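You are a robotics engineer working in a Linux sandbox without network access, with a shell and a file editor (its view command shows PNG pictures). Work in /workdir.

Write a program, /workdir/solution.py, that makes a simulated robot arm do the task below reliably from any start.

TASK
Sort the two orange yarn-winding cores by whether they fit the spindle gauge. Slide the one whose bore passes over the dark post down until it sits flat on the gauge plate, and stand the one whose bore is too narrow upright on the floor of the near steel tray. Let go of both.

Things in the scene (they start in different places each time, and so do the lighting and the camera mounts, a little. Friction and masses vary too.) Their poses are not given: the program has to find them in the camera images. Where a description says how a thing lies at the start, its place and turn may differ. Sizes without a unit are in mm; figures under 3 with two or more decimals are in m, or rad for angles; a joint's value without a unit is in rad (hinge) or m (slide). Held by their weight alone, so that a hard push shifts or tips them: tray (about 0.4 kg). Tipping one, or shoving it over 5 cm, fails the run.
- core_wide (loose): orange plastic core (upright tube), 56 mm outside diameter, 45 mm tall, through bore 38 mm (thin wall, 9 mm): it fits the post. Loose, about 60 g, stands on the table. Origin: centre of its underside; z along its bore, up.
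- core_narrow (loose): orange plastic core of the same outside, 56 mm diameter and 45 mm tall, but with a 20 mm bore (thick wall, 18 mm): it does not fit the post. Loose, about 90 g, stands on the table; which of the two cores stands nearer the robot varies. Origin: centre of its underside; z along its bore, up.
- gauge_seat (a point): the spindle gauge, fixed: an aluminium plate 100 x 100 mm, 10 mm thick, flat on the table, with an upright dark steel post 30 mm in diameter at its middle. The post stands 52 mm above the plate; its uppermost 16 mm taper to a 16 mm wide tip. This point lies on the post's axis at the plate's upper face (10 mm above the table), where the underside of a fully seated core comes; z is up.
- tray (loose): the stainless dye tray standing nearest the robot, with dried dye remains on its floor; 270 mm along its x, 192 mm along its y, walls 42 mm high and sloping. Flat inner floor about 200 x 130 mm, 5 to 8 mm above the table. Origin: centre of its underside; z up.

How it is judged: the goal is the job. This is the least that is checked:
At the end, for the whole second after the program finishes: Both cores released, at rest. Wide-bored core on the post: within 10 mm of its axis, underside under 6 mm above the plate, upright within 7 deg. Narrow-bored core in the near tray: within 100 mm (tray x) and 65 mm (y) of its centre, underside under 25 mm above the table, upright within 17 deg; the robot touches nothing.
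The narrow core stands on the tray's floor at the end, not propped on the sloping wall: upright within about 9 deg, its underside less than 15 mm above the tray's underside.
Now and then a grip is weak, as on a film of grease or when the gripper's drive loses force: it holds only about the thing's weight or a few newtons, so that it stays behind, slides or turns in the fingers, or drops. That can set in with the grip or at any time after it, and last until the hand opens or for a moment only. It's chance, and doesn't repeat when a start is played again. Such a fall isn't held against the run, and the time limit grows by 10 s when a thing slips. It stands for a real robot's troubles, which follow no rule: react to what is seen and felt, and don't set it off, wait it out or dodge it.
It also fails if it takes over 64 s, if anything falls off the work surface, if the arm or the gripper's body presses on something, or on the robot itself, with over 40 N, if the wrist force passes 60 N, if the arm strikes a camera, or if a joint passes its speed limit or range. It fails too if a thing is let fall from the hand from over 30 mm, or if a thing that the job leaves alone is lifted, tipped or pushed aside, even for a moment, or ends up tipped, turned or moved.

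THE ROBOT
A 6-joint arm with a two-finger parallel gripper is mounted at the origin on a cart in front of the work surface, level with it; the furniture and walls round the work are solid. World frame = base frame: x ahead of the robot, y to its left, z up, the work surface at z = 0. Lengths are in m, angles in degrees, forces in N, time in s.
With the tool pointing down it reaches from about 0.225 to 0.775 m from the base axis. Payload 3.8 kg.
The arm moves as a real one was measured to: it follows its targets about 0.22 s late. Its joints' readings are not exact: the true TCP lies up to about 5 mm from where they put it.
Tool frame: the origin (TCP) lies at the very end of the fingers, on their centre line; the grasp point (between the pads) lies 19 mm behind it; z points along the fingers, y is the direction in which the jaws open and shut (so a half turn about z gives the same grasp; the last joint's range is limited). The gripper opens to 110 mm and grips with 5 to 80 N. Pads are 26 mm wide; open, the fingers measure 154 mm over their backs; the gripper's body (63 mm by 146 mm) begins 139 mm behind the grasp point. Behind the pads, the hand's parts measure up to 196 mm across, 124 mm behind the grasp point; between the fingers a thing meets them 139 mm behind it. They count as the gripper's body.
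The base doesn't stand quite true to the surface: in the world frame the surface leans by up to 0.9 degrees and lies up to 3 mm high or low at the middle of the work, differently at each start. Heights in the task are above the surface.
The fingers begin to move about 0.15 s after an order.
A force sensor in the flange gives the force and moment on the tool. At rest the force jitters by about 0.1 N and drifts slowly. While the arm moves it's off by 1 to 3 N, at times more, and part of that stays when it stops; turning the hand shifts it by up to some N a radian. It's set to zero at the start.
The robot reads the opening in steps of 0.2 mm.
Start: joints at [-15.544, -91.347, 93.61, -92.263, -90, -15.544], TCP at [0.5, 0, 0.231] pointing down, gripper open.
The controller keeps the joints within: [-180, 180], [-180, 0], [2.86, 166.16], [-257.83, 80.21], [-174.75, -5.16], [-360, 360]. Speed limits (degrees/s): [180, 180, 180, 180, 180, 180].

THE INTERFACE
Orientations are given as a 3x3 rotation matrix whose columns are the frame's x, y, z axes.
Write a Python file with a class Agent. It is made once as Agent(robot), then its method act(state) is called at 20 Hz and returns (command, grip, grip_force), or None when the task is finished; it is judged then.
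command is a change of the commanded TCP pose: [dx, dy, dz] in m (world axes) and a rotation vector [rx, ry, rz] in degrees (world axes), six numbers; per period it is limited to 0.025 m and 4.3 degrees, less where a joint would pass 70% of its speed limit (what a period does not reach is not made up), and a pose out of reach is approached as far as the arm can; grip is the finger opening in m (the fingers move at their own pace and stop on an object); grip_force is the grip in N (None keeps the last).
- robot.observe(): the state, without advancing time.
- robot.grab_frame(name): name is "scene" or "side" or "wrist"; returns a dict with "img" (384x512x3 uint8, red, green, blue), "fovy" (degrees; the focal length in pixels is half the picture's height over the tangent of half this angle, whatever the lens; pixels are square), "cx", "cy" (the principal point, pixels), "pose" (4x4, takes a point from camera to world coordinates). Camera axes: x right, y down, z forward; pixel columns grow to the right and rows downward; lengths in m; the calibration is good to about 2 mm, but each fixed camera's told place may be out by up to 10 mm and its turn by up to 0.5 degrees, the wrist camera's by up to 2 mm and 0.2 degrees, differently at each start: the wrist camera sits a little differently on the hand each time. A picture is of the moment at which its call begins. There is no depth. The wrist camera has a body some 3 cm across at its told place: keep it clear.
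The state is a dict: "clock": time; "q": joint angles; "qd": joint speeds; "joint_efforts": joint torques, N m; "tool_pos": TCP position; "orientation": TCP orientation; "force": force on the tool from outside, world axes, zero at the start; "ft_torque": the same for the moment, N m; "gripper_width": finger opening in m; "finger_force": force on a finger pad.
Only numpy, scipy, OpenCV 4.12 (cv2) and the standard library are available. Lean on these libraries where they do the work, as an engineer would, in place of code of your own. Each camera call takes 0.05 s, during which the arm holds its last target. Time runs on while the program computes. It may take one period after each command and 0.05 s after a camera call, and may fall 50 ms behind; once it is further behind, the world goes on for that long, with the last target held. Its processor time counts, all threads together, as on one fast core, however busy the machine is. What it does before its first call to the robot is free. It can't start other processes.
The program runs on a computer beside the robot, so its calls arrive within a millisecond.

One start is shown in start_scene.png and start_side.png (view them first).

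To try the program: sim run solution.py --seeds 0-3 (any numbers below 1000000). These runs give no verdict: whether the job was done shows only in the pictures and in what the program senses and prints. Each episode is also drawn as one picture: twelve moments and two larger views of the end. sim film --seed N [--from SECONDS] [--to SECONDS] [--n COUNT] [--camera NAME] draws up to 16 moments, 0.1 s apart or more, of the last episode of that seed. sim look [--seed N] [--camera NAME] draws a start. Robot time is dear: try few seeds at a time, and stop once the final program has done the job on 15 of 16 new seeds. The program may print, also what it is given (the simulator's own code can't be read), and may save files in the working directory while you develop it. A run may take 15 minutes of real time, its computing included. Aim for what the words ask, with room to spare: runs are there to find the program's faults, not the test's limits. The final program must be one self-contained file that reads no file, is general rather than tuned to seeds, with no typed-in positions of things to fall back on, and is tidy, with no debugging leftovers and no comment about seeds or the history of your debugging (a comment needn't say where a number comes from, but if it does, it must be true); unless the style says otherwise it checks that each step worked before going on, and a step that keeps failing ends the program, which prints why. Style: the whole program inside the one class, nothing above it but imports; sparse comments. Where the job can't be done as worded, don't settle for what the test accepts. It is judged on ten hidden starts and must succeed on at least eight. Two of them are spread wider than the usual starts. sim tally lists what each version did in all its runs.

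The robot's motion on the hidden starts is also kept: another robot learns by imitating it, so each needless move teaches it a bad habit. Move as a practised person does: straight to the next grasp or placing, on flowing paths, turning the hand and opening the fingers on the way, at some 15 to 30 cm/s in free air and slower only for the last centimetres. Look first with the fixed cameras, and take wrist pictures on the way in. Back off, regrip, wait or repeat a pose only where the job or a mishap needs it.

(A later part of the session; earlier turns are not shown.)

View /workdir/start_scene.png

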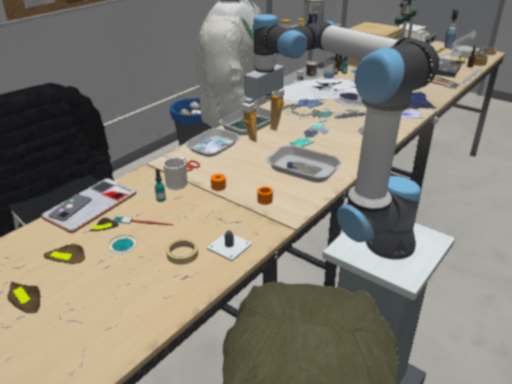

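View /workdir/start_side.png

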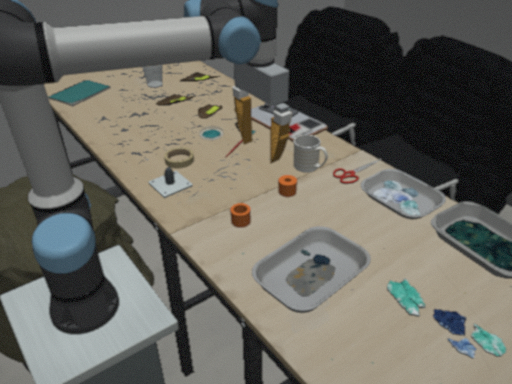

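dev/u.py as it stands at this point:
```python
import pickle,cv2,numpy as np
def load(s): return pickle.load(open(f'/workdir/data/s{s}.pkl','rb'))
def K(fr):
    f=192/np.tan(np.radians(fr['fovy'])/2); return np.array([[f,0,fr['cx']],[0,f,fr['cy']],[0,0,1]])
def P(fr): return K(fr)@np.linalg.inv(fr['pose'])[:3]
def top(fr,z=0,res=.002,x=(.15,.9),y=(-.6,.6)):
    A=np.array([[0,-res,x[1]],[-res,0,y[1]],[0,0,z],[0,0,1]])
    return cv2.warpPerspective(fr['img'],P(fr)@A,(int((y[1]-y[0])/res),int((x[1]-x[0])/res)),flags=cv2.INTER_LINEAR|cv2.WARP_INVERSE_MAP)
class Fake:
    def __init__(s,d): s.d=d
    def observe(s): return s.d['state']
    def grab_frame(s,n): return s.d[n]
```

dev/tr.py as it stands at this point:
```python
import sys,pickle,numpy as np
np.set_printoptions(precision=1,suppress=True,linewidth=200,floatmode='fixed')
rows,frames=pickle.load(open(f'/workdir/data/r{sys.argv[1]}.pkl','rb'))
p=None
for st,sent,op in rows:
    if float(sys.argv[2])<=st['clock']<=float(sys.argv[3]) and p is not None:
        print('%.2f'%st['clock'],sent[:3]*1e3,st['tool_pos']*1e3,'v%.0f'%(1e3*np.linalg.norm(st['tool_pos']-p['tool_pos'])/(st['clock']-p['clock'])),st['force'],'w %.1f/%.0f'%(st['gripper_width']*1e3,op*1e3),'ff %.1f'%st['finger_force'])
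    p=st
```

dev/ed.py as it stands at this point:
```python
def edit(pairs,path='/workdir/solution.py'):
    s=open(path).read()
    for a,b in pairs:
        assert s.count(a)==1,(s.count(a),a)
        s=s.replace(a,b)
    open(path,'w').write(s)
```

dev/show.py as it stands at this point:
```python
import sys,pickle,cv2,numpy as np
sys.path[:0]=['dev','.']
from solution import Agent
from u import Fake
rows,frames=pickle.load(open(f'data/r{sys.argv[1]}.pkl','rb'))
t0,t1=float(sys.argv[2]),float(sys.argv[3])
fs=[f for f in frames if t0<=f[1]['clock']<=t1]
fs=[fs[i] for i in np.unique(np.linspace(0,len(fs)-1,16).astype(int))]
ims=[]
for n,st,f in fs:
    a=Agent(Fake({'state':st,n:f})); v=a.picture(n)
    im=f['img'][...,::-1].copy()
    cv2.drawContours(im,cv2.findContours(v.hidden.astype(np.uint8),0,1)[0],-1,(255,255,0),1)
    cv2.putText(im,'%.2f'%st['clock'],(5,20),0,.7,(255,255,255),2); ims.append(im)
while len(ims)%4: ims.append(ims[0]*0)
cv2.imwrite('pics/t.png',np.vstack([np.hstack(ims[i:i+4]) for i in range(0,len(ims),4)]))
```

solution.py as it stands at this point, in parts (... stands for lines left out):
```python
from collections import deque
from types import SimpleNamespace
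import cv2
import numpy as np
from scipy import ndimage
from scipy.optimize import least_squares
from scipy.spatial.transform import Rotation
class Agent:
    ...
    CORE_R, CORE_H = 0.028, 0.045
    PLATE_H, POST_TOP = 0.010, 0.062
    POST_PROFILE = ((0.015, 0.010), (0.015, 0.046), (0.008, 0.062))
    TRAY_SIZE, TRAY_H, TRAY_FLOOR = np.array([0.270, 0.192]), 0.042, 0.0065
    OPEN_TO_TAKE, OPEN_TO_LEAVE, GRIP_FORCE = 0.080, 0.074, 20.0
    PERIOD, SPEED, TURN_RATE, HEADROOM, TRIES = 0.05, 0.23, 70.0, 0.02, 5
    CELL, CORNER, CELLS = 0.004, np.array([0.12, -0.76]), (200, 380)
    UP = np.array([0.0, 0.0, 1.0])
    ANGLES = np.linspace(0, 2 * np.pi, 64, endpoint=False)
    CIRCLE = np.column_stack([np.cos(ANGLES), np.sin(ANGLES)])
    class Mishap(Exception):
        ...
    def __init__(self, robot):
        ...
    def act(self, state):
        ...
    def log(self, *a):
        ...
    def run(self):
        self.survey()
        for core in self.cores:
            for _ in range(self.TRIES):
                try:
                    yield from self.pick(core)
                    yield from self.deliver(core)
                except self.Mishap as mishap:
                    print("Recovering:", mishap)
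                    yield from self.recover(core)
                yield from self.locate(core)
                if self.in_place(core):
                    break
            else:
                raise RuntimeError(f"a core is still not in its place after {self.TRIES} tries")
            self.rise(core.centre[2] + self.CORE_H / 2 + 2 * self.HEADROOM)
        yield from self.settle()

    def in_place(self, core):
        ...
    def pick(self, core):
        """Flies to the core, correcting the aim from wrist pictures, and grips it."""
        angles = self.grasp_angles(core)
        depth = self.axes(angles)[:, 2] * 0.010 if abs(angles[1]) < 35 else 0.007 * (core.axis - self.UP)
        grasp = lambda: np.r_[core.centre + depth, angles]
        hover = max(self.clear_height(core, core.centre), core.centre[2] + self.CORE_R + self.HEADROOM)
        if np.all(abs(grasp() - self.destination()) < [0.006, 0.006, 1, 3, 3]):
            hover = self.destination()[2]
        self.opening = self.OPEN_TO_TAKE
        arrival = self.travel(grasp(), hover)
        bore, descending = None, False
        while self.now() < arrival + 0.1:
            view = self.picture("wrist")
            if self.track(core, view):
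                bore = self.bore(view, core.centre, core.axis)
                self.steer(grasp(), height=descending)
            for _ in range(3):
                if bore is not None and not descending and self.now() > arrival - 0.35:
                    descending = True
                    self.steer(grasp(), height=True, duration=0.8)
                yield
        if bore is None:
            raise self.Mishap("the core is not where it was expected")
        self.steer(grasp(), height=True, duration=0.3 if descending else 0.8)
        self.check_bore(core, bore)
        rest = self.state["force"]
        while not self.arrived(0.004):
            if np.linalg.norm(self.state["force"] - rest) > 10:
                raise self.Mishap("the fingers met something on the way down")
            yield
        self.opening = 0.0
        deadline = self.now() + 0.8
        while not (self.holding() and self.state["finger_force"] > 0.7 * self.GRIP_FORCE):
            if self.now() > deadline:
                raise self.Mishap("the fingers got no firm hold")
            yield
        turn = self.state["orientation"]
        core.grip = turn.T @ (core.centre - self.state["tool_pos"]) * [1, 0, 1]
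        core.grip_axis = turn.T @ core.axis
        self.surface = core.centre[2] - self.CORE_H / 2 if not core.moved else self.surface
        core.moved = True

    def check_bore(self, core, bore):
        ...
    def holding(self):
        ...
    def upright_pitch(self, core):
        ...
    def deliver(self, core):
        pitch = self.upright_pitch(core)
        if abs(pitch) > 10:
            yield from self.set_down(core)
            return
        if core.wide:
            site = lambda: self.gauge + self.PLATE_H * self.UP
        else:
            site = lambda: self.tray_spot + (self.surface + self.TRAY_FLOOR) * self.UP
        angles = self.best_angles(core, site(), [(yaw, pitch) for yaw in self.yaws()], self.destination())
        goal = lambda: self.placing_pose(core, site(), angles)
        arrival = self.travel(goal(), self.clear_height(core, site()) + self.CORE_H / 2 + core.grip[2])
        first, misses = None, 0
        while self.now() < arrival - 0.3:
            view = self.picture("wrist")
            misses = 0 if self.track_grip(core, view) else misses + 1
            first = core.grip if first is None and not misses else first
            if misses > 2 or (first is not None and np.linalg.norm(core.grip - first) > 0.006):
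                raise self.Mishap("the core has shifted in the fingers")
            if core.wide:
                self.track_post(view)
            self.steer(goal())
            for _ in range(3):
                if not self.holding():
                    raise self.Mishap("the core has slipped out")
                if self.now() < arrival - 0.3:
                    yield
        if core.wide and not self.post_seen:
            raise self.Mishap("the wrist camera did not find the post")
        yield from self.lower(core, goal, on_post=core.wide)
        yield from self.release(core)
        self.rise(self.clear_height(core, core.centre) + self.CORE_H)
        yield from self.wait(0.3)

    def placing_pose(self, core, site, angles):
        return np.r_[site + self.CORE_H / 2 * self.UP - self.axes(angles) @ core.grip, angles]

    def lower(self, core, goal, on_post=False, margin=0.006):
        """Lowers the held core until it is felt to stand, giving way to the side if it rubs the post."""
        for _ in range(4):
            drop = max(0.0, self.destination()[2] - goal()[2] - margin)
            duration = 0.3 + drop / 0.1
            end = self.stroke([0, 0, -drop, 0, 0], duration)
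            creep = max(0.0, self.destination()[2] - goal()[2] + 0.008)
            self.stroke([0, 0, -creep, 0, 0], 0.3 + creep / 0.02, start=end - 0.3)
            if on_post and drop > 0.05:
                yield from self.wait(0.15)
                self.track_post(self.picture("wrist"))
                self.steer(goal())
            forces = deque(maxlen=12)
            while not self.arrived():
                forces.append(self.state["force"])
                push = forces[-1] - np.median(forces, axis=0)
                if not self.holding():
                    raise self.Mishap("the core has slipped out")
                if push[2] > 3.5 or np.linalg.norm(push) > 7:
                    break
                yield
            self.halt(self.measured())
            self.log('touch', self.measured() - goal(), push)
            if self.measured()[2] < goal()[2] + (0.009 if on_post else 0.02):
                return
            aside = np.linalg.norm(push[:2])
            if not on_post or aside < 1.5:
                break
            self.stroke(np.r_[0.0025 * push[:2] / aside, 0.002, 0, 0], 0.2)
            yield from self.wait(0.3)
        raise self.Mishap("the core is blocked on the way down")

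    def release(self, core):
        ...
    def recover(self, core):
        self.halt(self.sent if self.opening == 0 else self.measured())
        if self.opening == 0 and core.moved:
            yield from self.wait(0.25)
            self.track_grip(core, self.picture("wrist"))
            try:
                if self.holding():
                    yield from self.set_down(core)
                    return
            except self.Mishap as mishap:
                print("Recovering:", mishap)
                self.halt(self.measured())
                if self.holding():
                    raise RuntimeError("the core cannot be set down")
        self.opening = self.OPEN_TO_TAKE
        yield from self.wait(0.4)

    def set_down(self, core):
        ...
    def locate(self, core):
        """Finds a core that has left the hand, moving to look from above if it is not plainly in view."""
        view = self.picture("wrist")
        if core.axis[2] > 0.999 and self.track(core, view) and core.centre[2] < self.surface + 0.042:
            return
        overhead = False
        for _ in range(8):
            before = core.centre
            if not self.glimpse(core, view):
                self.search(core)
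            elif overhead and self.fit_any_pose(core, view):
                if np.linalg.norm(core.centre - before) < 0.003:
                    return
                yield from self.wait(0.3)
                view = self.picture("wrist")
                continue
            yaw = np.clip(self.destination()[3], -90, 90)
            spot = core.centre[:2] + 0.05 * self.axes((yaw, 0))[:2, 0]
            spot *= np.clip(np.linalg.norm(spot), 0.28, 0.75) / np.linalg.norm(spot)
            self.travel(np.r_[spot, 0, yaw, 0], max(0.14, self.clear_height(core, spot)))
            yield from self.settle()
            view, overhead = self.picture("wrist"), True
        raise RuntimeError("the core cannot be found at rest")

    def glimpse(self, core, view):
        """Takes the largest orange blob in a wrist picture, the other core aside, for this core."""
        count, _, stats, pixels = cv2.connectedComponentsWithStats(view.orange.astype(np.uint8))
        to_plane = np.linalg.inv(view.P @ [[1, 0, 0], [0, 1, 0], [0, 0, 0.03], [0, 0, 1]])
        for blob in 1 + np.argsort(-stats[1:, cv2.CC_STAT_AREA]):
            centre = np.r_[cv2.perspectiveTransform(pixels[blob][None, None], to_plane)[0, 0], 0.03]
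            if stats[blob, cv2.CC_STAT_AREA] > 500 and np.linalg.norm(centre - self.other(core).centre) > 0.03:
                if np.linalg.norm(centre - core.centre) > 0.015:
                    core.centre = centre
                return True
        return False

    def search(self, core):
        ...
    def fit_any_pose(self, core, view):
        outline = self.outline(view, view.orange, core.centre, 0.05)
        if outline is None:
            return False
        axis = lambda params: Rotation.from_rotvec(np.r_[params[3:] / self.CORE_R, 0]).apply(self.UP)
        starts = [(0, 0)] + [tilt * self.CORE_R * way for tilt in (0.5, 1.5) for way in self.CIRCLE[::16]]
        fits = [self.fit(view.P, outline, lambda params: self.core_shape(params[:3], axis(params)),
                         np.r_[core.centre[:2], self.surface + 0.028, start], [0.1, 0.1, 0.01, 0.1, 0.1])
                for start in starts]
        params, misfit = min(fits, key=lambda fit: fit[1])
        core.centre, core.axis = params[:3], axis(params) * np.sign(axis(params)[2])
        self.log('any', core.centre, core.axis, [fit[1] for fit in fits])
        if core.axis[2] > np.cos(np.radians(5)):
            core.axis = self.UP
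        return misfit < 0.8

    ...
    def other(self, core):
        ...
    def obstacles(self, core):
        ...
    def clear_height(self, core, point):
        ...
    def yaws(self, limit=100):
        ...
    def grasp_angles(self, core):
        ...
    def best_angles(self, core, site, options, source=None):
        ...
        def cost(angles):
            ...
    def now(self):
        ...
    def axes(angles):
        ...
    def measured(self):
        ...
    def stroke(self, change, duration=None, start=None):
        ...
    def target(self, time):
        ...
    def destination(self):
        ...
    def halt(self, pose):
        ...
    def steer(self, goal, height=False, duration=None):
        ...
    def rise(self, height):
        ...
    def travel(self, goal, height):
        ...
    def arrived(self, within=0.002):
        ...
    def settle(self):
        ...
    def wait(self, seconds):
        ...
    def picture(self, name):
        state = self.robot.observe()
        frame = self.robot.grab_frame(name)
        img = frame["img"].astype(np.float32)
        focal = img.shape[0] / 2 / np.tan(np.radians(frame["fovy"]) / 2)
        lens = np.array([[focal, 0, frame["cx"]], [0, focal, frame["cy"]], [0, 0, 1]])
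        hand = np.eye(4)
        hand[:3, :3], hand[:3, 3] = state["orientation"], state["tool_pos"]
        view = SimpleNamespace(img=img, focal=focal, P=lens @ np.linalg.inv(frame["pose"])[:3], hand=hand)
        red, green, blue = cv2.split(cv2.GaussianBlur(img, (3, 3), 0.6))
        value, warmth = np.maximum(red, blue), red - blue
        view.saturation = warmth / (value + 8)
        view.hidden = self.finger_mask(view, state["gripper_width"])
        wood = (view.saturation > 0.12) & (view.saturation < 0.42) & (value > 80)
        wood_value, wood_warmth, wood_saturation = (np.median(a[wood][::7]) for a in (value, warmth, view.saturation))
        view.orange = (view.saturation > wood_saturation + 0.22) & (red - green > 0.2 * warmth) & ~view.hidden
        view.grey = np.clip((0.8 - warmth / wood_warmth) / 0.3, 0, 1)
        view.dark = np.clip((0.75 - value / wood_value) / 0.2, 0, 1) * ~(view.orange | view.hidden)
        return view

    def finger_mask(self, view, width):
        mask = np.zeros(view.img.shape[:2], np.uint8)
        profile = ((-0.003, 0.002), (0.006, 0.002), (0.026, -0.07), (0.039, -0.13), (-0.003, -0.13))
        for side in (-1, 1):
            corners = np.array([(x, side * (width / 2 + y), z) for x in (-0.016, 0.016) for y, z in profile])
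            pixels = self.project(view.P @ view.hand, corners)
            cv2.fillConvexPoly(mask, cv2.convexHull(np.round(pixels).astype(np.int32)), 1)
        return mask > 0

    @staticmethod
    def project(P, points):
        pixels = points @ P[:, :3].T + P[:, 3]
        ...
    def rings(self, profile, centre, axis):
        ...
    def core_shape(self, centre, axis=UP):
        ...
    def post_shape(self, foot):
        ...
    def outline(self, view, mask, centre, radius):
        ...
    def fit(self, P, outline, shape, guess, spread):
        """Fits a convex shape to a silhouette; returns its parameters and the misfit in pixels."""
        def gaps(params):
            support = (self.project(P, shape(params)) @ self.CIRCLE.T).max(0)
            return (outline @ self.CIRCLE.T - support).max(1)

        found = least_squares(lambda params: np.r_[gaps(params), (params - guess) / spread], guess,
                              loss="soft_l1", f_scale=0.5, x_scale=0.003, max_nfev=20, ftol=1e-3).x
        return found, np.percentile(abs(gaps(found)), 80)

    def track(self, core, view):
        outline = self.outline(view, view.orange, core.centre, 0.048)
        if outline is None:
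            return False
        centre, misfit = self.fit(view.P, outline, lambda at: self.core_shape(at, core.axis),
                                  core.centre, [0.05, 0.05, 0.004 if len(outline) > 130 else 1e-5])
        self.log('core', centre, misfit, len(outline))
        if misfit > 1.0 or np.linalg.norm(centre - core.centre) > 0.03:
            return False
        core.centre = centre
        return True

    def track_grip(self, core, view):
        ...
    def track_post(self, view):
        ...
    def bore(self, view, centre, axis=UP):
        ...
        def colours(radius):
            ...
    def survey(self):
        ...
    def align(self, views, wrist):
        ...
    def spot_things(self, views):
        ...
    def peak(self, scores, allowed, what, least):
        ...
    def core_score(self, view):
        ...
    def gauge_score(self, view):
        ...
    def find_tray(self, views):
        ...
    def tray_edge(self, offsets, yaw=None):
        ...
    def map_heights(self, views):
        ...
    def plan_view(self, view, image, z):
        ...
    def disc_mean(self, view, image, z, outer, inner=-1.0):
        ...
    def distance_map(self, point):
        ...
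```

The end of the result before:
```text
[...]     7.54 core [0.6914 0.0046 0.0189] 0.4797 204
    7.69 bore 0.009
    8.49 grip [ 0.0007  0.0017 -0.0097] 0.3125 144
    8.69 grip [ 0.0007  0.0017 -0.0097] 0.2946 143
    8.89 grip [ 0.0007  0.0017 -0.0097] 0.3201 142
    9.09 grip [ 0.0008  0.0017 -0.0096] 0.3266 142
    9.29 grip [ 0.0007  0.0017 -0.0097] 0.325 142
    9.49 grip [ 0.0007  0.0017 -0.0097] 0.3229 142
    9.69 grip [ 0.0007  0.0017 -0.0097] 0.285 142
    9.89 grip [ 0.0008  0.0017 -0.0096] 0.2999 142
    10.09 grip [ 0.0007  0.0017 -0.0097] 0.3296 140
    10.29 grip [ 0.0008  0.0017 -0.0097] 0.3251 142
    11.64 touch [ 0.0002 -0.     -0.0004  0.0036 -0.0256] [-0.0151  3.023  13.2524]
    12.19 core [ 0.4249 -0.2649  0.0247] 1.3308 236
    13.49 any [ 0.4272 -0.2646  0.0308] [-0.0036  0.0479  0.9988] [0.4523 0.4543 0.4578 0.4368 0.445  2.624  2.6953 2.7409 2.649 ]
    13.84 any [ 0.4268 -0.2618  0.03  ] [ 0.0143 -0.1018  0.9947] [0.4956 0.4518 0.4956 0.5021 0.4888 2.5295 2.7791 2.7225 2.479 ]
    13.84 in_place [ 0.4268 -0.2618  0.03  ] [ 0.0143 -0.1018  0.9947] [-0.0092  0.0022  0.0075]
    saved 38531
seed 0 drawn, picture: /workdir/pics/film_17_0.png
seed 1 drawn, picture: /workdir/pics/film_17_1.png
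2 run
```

```bash
cd /workdir; python3 - <<'E'
import sys,pickle,cv2,numpy as np
sys.path[:0]=['dev','.']
from solution import Agent
from u import *
ims=[]
for seed,ts,cs in ((0,(5.98,6.2,11.4,12.7),((.461,.09,.0225),(.461,.09,.0225),(.476,-.208,.029),(.476,-.208,.029))),(1,(4.35,6.05,12.15,13.45),((.59,.212,.033),(.5917,.2124,.03),(.425,-.265,.025),(.425,-.265,.025)))):
  rows,frames=pickle.load(open(f'data/r{seed}.pkl','rb'))
  for t,c in zip(ts,cs):
    n,st,f=min(frames,key=lambda f:abs(f[1]['clock']-t+.03))
    a=Agent(Fake({'state':st,n:f})); v=a.picture(n); c=np.array(c)
    o=a.outline(v,v.orange if t!=4.35 else v.dark>.5,c,.048); u=a.project(v.P,c).astype(int).clip(60,320)
    im=cv2.resize(f['img'][u[1]-60:u[1]+60,u[0]-60:u[0]+60,::-1],None,fx=4,fy=4,interpolation=cv2.INTER_CUBIC)
    if o is not None:
      for p in o: cv2.circle(im,tuple(((p-u+60.5)*4).astype(int).tolist()),1,(0,255,0),-1)
    ims.append(im)
cv2.imwrite('pics/t.png',np.vstack([np.hstack(ims[:4]),np.hstack(ims[4:])]))
E
python3 dev/tr.py 0 4.0 6.3
```

View /workdir/pics/t.png

```text
4.03 [566.3 178.6  96.4] [591.1 120.6  96.4] v290 [-9.7  0.0 -0.1] w 53.3/0 ff 20.0
4.08 [563.7 185.3  96.0] [586.4 131.8  96.5] v243 [-7.5 -3.8 -0.7] w 53.3/0 ff 20.0
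4.13 [561.7 190.6  94.7] [581.7 143.1  96.4] v244 [-8.2 -4.0 -1.1] w 53.3/0 ff 20.0
4.18 [560.1 194.7  92.5] [577.3 153.9  96.4] v233 [-8.3 -2.7 -0.9] w 53.3/0 ff 20.0
4.23 [558.5 198.8  86.0] [573.3 163.6  96.3] v210 [-8.6 -2.6 -0.2] w 53.3/0 ff 20.0
4.33 [558.6 198.7  81.7] [566.9 178.9  95.1] v167 [-9.4 -0.9 -0.9] w 53.3/0 ff 20.0
4.38 [559.0 198.3  77.0] [564.6 184.3  93.9] v120 [-9.7 -1.2 -0.5] w 53.3/0 ff 20.0
4.43 [559.3 198.0  72.0] [562.9 188.7  91.9] v103 [-8.8 -0.9 -0.2] w 53.3/0 ff 20.0
4.48 [559.6 197.7  66.6] [561.6 192.0  89.0] v91 [-8.8 -0.8 -0.3] w 53.3/0 ff 20.0
4.53 [559.7 197.6  61.3] [560.7 194.2  85.5] v84 [-8.3 -1.0 -0.6] w 53.3/0 ff 20.0
4.58 [559.7 197.6  55.9] [560.2 195.6  81.6] v85 [-8.2 -1.8 -0.5] w 53.3/0 ff 20.0
4.63 [559.7 197.6  50.8] [560.0 196.4  77.1] v90 [-8.3 -1.5 -0.6] w 53.3/0 ff 20.0
4.68 [559.7 197.6  46.1] [559.9 196.9  72.4] v95 [-8.8 -2.9 -0.0] w 53.3/0 ff 20.0
4.73 [559.7 197.6  41.7] [559.8 197.1  67.5] v99 [-7.9 -2.3 -0.2] w 53.3/0 ff 20.0
4.78 [559.7 197.6  37.7] [559.8 197.3  62.5] v100 [-8.9 -2.3 -1.0] w 53.3/0 ff 20.0
4.83 [559.7 197.6  34.3] [559.8 197.4  57.5] v99 [-8.1 -2.0 -1.1] w 53.3/0 ff 20.0
4.88 [559.7 197.6  31.5] [559.8 197.5  52.7] v96 [-8.0 -2.2 -0.5] w 53.3/0 ff 20.0
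4.93 [559.7 197.6  29.4] [559.8 197.5  48.2] v91 [-7.8 -1.0 -0.9] w 53.3/0 ff 20.0
4.98 [559.7 197.6  28.0] [559.7 197.5  43.9] v85 [-7.8 -2.3 -0.6] w 53.3/0 ff 20.0
5.03 [559.7 197.6  27.1] [559.7 197.5  40.1] v77 [-7.9 -2.2 -0.9] w 53.3/0 ff 20.0
5.08 [559.7 197.6  26.1] [559.6 197.5  36.8] v67 [-8.3 -2.0 -1.4] w 53.3/0 ff 20.0
5.13 [559.7 197.6  25.0] [559.6 197.5  34.0] v56 [-9.1 -2.3 -1.7] w 53.3/0 ff 20.0
5.18 [559.7 197.6  23.9] [559.7 197.5  31.8] v44 [-8.9 -2.9 -0.9] w 53.3/0 ff 20.0
5.23 [559.7 197.6  22.8] [559.6 197.5  29.9] v38 [-8.1 -2.4 -0.6] w 53.3/0 ff 20.0
5.28 [559.7 197.6  21.7] [559.6 197.5  28.3] v32 [-8.0 -2.3 -1.0] w 53.3/0 ff 20.0
5.33 [559.7 197.6  20.7] [559.6 197.5  26.9] v28 [-8.4 -1.7 -1.3] w 53.3/0 ff 20.0
5.38 [559.7 197.6  25.7] [559.7 197.6  25.7] v25 [-12.0  -2.2  13.1] w 53.3/74 ff 20.0
5.43 [559.7 197.6  25.7] [560.3 197.6  25.3] v14 [-13.4  -3.2  23.2] w 53.3/74 ff 20.0
5.48 [559.7 197.6  25.7] [560.7 197.7  25.3] v8 [-13.9  -3.2  25.6] w 53.3/74 ff 20.0
5.53 [559.7 197.6  25.7] [560.7 197.7  25.5] v4 [-11.5  -3.0  17.9] w 53.3/74 ff 20.0
5.58 [559.7 197.6  26.8] [560.2 197.6  25.2] v12 [-8.8 -2.3 -0.5] w 62.4/74 ff 0.0
5.63 [559.7 197.6  30.2] [559.7 197.6  24.9] v10 [-8.8 -1.9 -0.3] w 69.9/74 ff 0.0
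5.68 [559.7 197.6  35.6] [559.7 197.6  25.1] v4 [-8.3 -2.1 -0.2] w 72.5/74 ff 0.0
5.73 [559.7 197.6  42.8] [559.6 197.5  25.7] v12 [-7.9 -2.4  0.1] w 73.5/74 ff 0.0
5.78 [559.7 197.6  51.6] [559.5 197.5  27.0] v26 [-8.2 -2.3 -0.7] w 73.7/74 ff 0.0
5.83 [559.7 197.6  61.5] [559.5 197.5  29.4] v48 [-8.0 -2.0 -1.6] w 74.0/74 ff 0.0
5.88 [557.6 195.4  85.3] [559.5 197.5  33.2] v75 [-8.0 -2.8 -0.6] w 74.0/80 ff 0.0
6.03 [553.7 191.4 100.5] [560.0 197.6  49.7] v110 [-7.8 -1.7  0.4] w 74.0/80 ff 0.0
6.08 [549.3 186.7 107.2] [559.6 197.4  54.8] v103 [-8.2 -0.7 -3.4] w 74.0/80 ff 0.0
6.13 [537.3 174.3 114.3] [558.8 196.7  62.7] v159 [-8.8 -1.9 -2.1] w 74.0/80 ff 0.0
6.23 [530.1 166.8 114.2] [556.1 193.2  82.8] v206 [-9.0 -2.5  1.1] w 79.3/80 ff 0.0
6.28 [522.4 158.8 111.8] [553.7 190.5  91.1] v181 [-8.2 -0.7  0.3] w 79.8/80 ff 0.0
```

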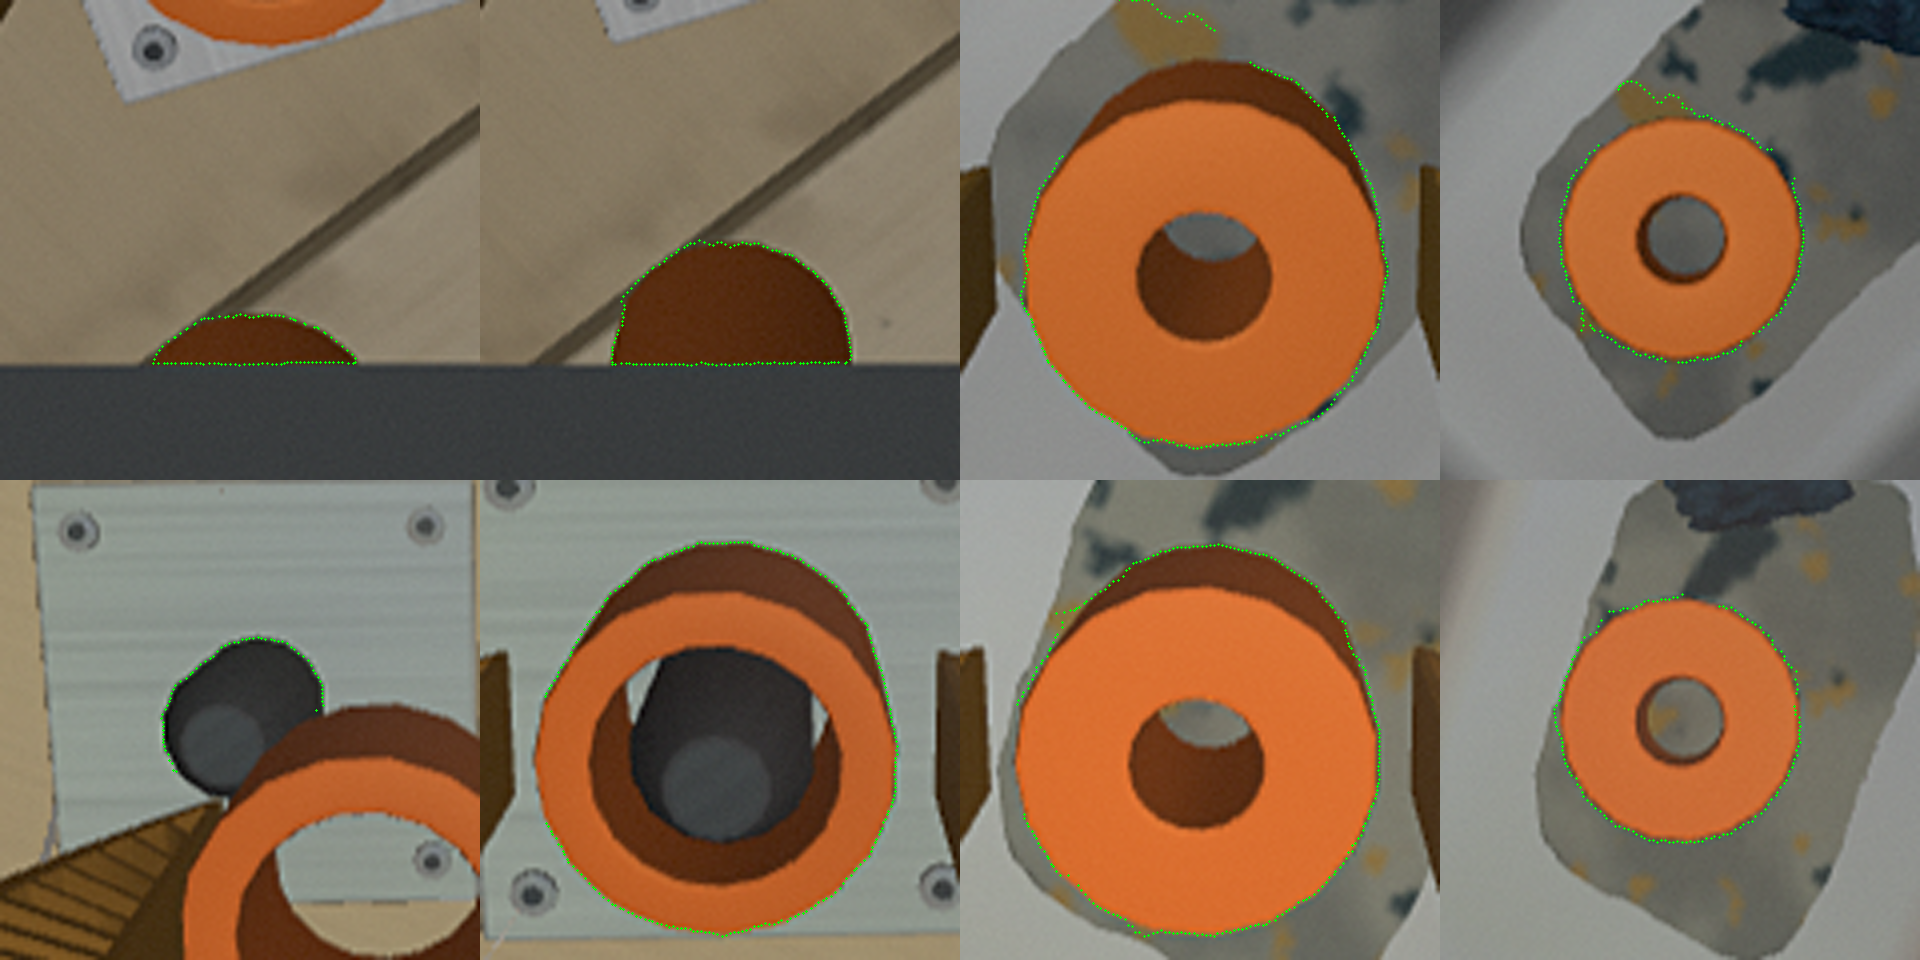

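```bash
cd /workdir; python3 - <<'E'
import sys; sys.path[:0]=['dev','.']
from u import *; from solution import Agent
np.set_printoptions(precision=2,suppress=True,linewidth=200)
for s in range(12):
    a=Agent(Fake(load(s))); a.survey(); out=[]
    for n in ('wrist','side','scene'):
        v=a.picture(n); r,g,b=cv2.split(cv2.GaussianBlur(v.img,(3,3),.6)); red=(r-g)/(r+8)
        m=cv2.erode(v.orange.astype(np.uint8),np.ones((3,3)))
        M=a.plan_view(v,m,.02)>.9; R=a.plan_view(v,red,.02)
        core=M&((a.distance_map(a.cores[0].centre)<.04)|(a.distance_map(a.cores[1].centre)<.04)); dye=(a.distance_map(a.tray)<.06)
        out+=[n,'core',np.percentile(R[core],[2,50]),'dye',np.percentile(R[dye],[99,100]),'wood',np.percentile(R[(a.distance_map(np.array([.5,.1]))<.15)],[50])]
    print(s,*out)
E
```

```text
0 wrist core [0.43 0.45] dye [0.18 0.19] wood [0.07] side core [0.39 0.41] dye [0.12 0.13] wood [0.07] scene core [0.38 0.41] dye [0.04 0.07] wood [0.06]
1 wrist core [0.3  0.43] dye [0.25 0.28] wood [0.09] side core [0.41 0.43] dye [0.15 0.16] wood [0.09] scene core [0.44 0.48] dye [0.1  0.12] wood [0.07]
2 wrist core [0.38 0.45] dye [0.17 0.18] wood [0.07] side core [0.4  0.42] dye [0.12 0.14] wood [0.08] scene core [0.44 0.48] dye [0.04 0.05] wood [0.08]
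3 wrist core [0.42 0.44] dye [0.19 0.19] wood [0.08] side core [0.41 0.43] dye [0.13 0.14] wood [0.08] scene core [0.45 0.47] dye [0.09 0.09] wood [0.07]
4 wrist core [0.32 0.35] dye [0.17 0.17] wood [0.07] side core [0.31 0.35] dye [0.1  0.12] wood [0.07] scene core [0.37 0.4 ] dye [0.07 0.07] wood [0.07]
5 wrist core [0.29 0.36] dye [0.15 0.17] wood [0.05] side core [0.39 0.43] dye [0.11 0.12] wood [0.05] scene core [0.41 0.48] dye [0.05 0.07] wood [0.05]
6 wrist core [0.34 0.39] dye [0.26 0.27] wood [0.09] side core [0.38 0.4 ] dye [0.1  0.12] wood [0.06] scene core [0.38 0.41] dye [0.09 0.09] wood [0.08]
7 wrist core [0.26 0.29] dye [0.18 0.18] wood [0.08] side core [0.31 0.33] dye [0.11 0.12] wood [0.07] scene core [0.35 0.4 ] dye [0.03 0.04] wood [0.08]
8 wrist core [0.28 0.32] dye [0.15 0.16] wood [0.05] side core [0.3  0.34] dye [0.09 0.11] wood [0.06] scene core [0.37 0.39] dye [0.05 0.06] wood [0.05]
9 wrist core [0.25 0.32] dye [0.16 0.16] wood [0.07] side core [0.32 0.34] dye [0.1  0.13] wood [0.07] scene core [0.41 0.47] dye [0.03 0.03] wood [0.08]
10 wrist core [0.43 0.45] dye [0.18 0.2 ] wood [0.11] side core [0.33 0.37] dye [0.13 0.15] wood [0.1] scene core [0.39 0.42] dye [0.08 0.1 ] wood [0.08]
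11 wrist core [0.46 0.47] dye [0.28 0.28] wood [0.1] side core [0.32 0.34] dye [0.11 0.13] wood [0.08] scene core [0.46 0.49] dye [0.07 0.1 ] wood [0.11]
```

```bash
cd /workdir; python3 - <<'E'
import sys; sys.path.insert(0,'dev')
from ed import edit
edit([
("""        view.hidden = self.finger_mask(view, state["gripper_width"])
        wood = (view.saturation > 0.12) & (view.saturation < 0.42) & (value > 80)
        wood_value, wood_warmth, wood_saturation = (np.median(a[wood][::7]) for a in (value, warmth, view.saturation))
        view.orange = (view.saturation > wood_saturation + 0.22) & (red - green > 0.2 * warmth) & ~view.hidden
""","""        redness = (red - green) / (value + 8)
        view.hidden = self.hand_mask(view, state["gripper_width"])
        # Colours are judged against the table's wood, which takes the lighting out.
        wood = np.flatnonzero((view.saturation > 0.12) & (view.saturation < 0.42) & (value > 80))[::7]
        wood_value, wood_warmth, wood_saturation, wood_redness = (
            np.median(channel.flat[wood]) for channel in (value, warmth, view.saturation, redness))
        reddish = redness + 0.2 * np.maximum(value / wood_value - 1, 0) > wood_redness + 0.14
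        view.orange = reddish & (view.saturation > wood_saturation + 0.2) & ~view.hidden
"""),
("""    def finger_mask(self, view, width):
        mask = np.zeros(view.img.shape[:2], np.uint8)
        profile = ((-0.003, 0.002), (0.006, 0.002), (0.026, -0.07), (0.039, -0.13), (-0.003, -0.13))
        for side in (-1, 1):
            corners = np.array([(x, side * (width / 2 + y), z) for x in (-0.016, 0.016) for y, z in profile])
            pixels = self.project(view.P @ view.hand, corners)
""","""    def hand_mask(self, view, width):
        finger = ((-0.003, 0.002), (0.006, 0.002), (0.036, -0.07), (0.07, -0.14), (-0.003, -0.14))
        parts = [[(x, side * (width / 2 + y), z) for x in (-0.016, 0.016) for y, z in finger] for side in (-1, 1)]
        parts.append([(x, y, z) for x in (-0.032, 0.032) for y in (-0.075, 0.075) for z in (-0.158, -0.167)])
        mask = np.zeros(view.img.shape[:2], np.uint8)
        for corners in parts:
            pixels = self.project(view.P @ view.hand, np.array(corners))
"""),
("np.percentile(abs(gaps(found)), 80)","np.percentile(abs(gaps(found)), 75)"),
("""        self.rise(self.clear_height(core, core.centre) + self.CORE_H)
        yield from self.wait(0.3)
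""","""        self.rise(core.centre[2] + self.CORE_H / 2 + 1.5 * self.HEADROOM)
        yield from self.wait(0.3)
"""),
("self.rise(core.centre[2] + self.CORE_H / 2 + 2 * self.HEADROOM)","self.rise(core.centre[2] + self.CORE_H / 2 + 1.4 * self.HEADROOM)"),
("0.3 + creep / 0.02,","0.3 + creep / 0.017,"),
("on_post=False, margin=0.006","on_post=False, margin=0.007"),
("""            self.halt(self.measured())
            self.log('touch'""","""            self.halt(self.measured()[:3] + 0.001 * self.UP)
            self.log('touch'"""),
("""            spot = core.centre[:2] + 0.05 * self.axes((yaw, 0))[:2, 0]
            spot *= np.clip(np.linalg.norm(spot), 0.28, 0.75) / np.linalg.norm(spot)
            self.travel(np.r_[spot, 0, yaw, 0], max(0.14, self.clear_height(core, spot)))
""","""            spot = core.centre[:2] * np.clip(np.linalg.norm(core.centre[:2]), 0.28, 0.76) / np.linalg.norm(core.centre[:2])
            self.travel(np.r_[spot, 0, yaw, 0], max(0.12, self.clear_height(core, spot)))
"""),
("""        params, misfit = min(fits, key=lambda fit: fit[1])
""","""        params, misfit = min(fits, key=lambda fit: fit[1])
        if self.track(core, view, self.UP, max(0.6, 1.3 * misfit)):
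            return True
"""),
("""        if core.axis[2] > np.cos(np.radians(5)):
            core.axis = self.UP
        return misfit < 0.8""","""        return misfit < 0.8"""),
("    def track(self, core, view):\n","    def track(self, core, view, axis, tolerance=1.0):\n        \"\"\"Refines a core's place, if it fits the picture with the given axis.\"\"\"\n"),
("lambda at: self.core_shape(at, core.axis),","lambda at: self.core_shape(at, axis),"),
("        if misfit > 1.0 or np.linalg.norm(centre - core.centre) > 0.03:","        if misfit > tolerance or np.linalg.norm(centre - core.centre) > 0.03:"),
("        core.centre = centre\n        return True\n\n    def track_grip","        core.centre, core.axis = centre, axis\n        return True\n\n    def track_grip"),
("            if self.track(core, view):","            if self.track(core, view, core.axis):"),
("if core.axis[2] > 0.999 and self.track(core, view) and","if self.track(core, view, self.UP) and"),
])
E
python3 dev/show.py 0 3.7 13
```

View /workdir/pics/t.png

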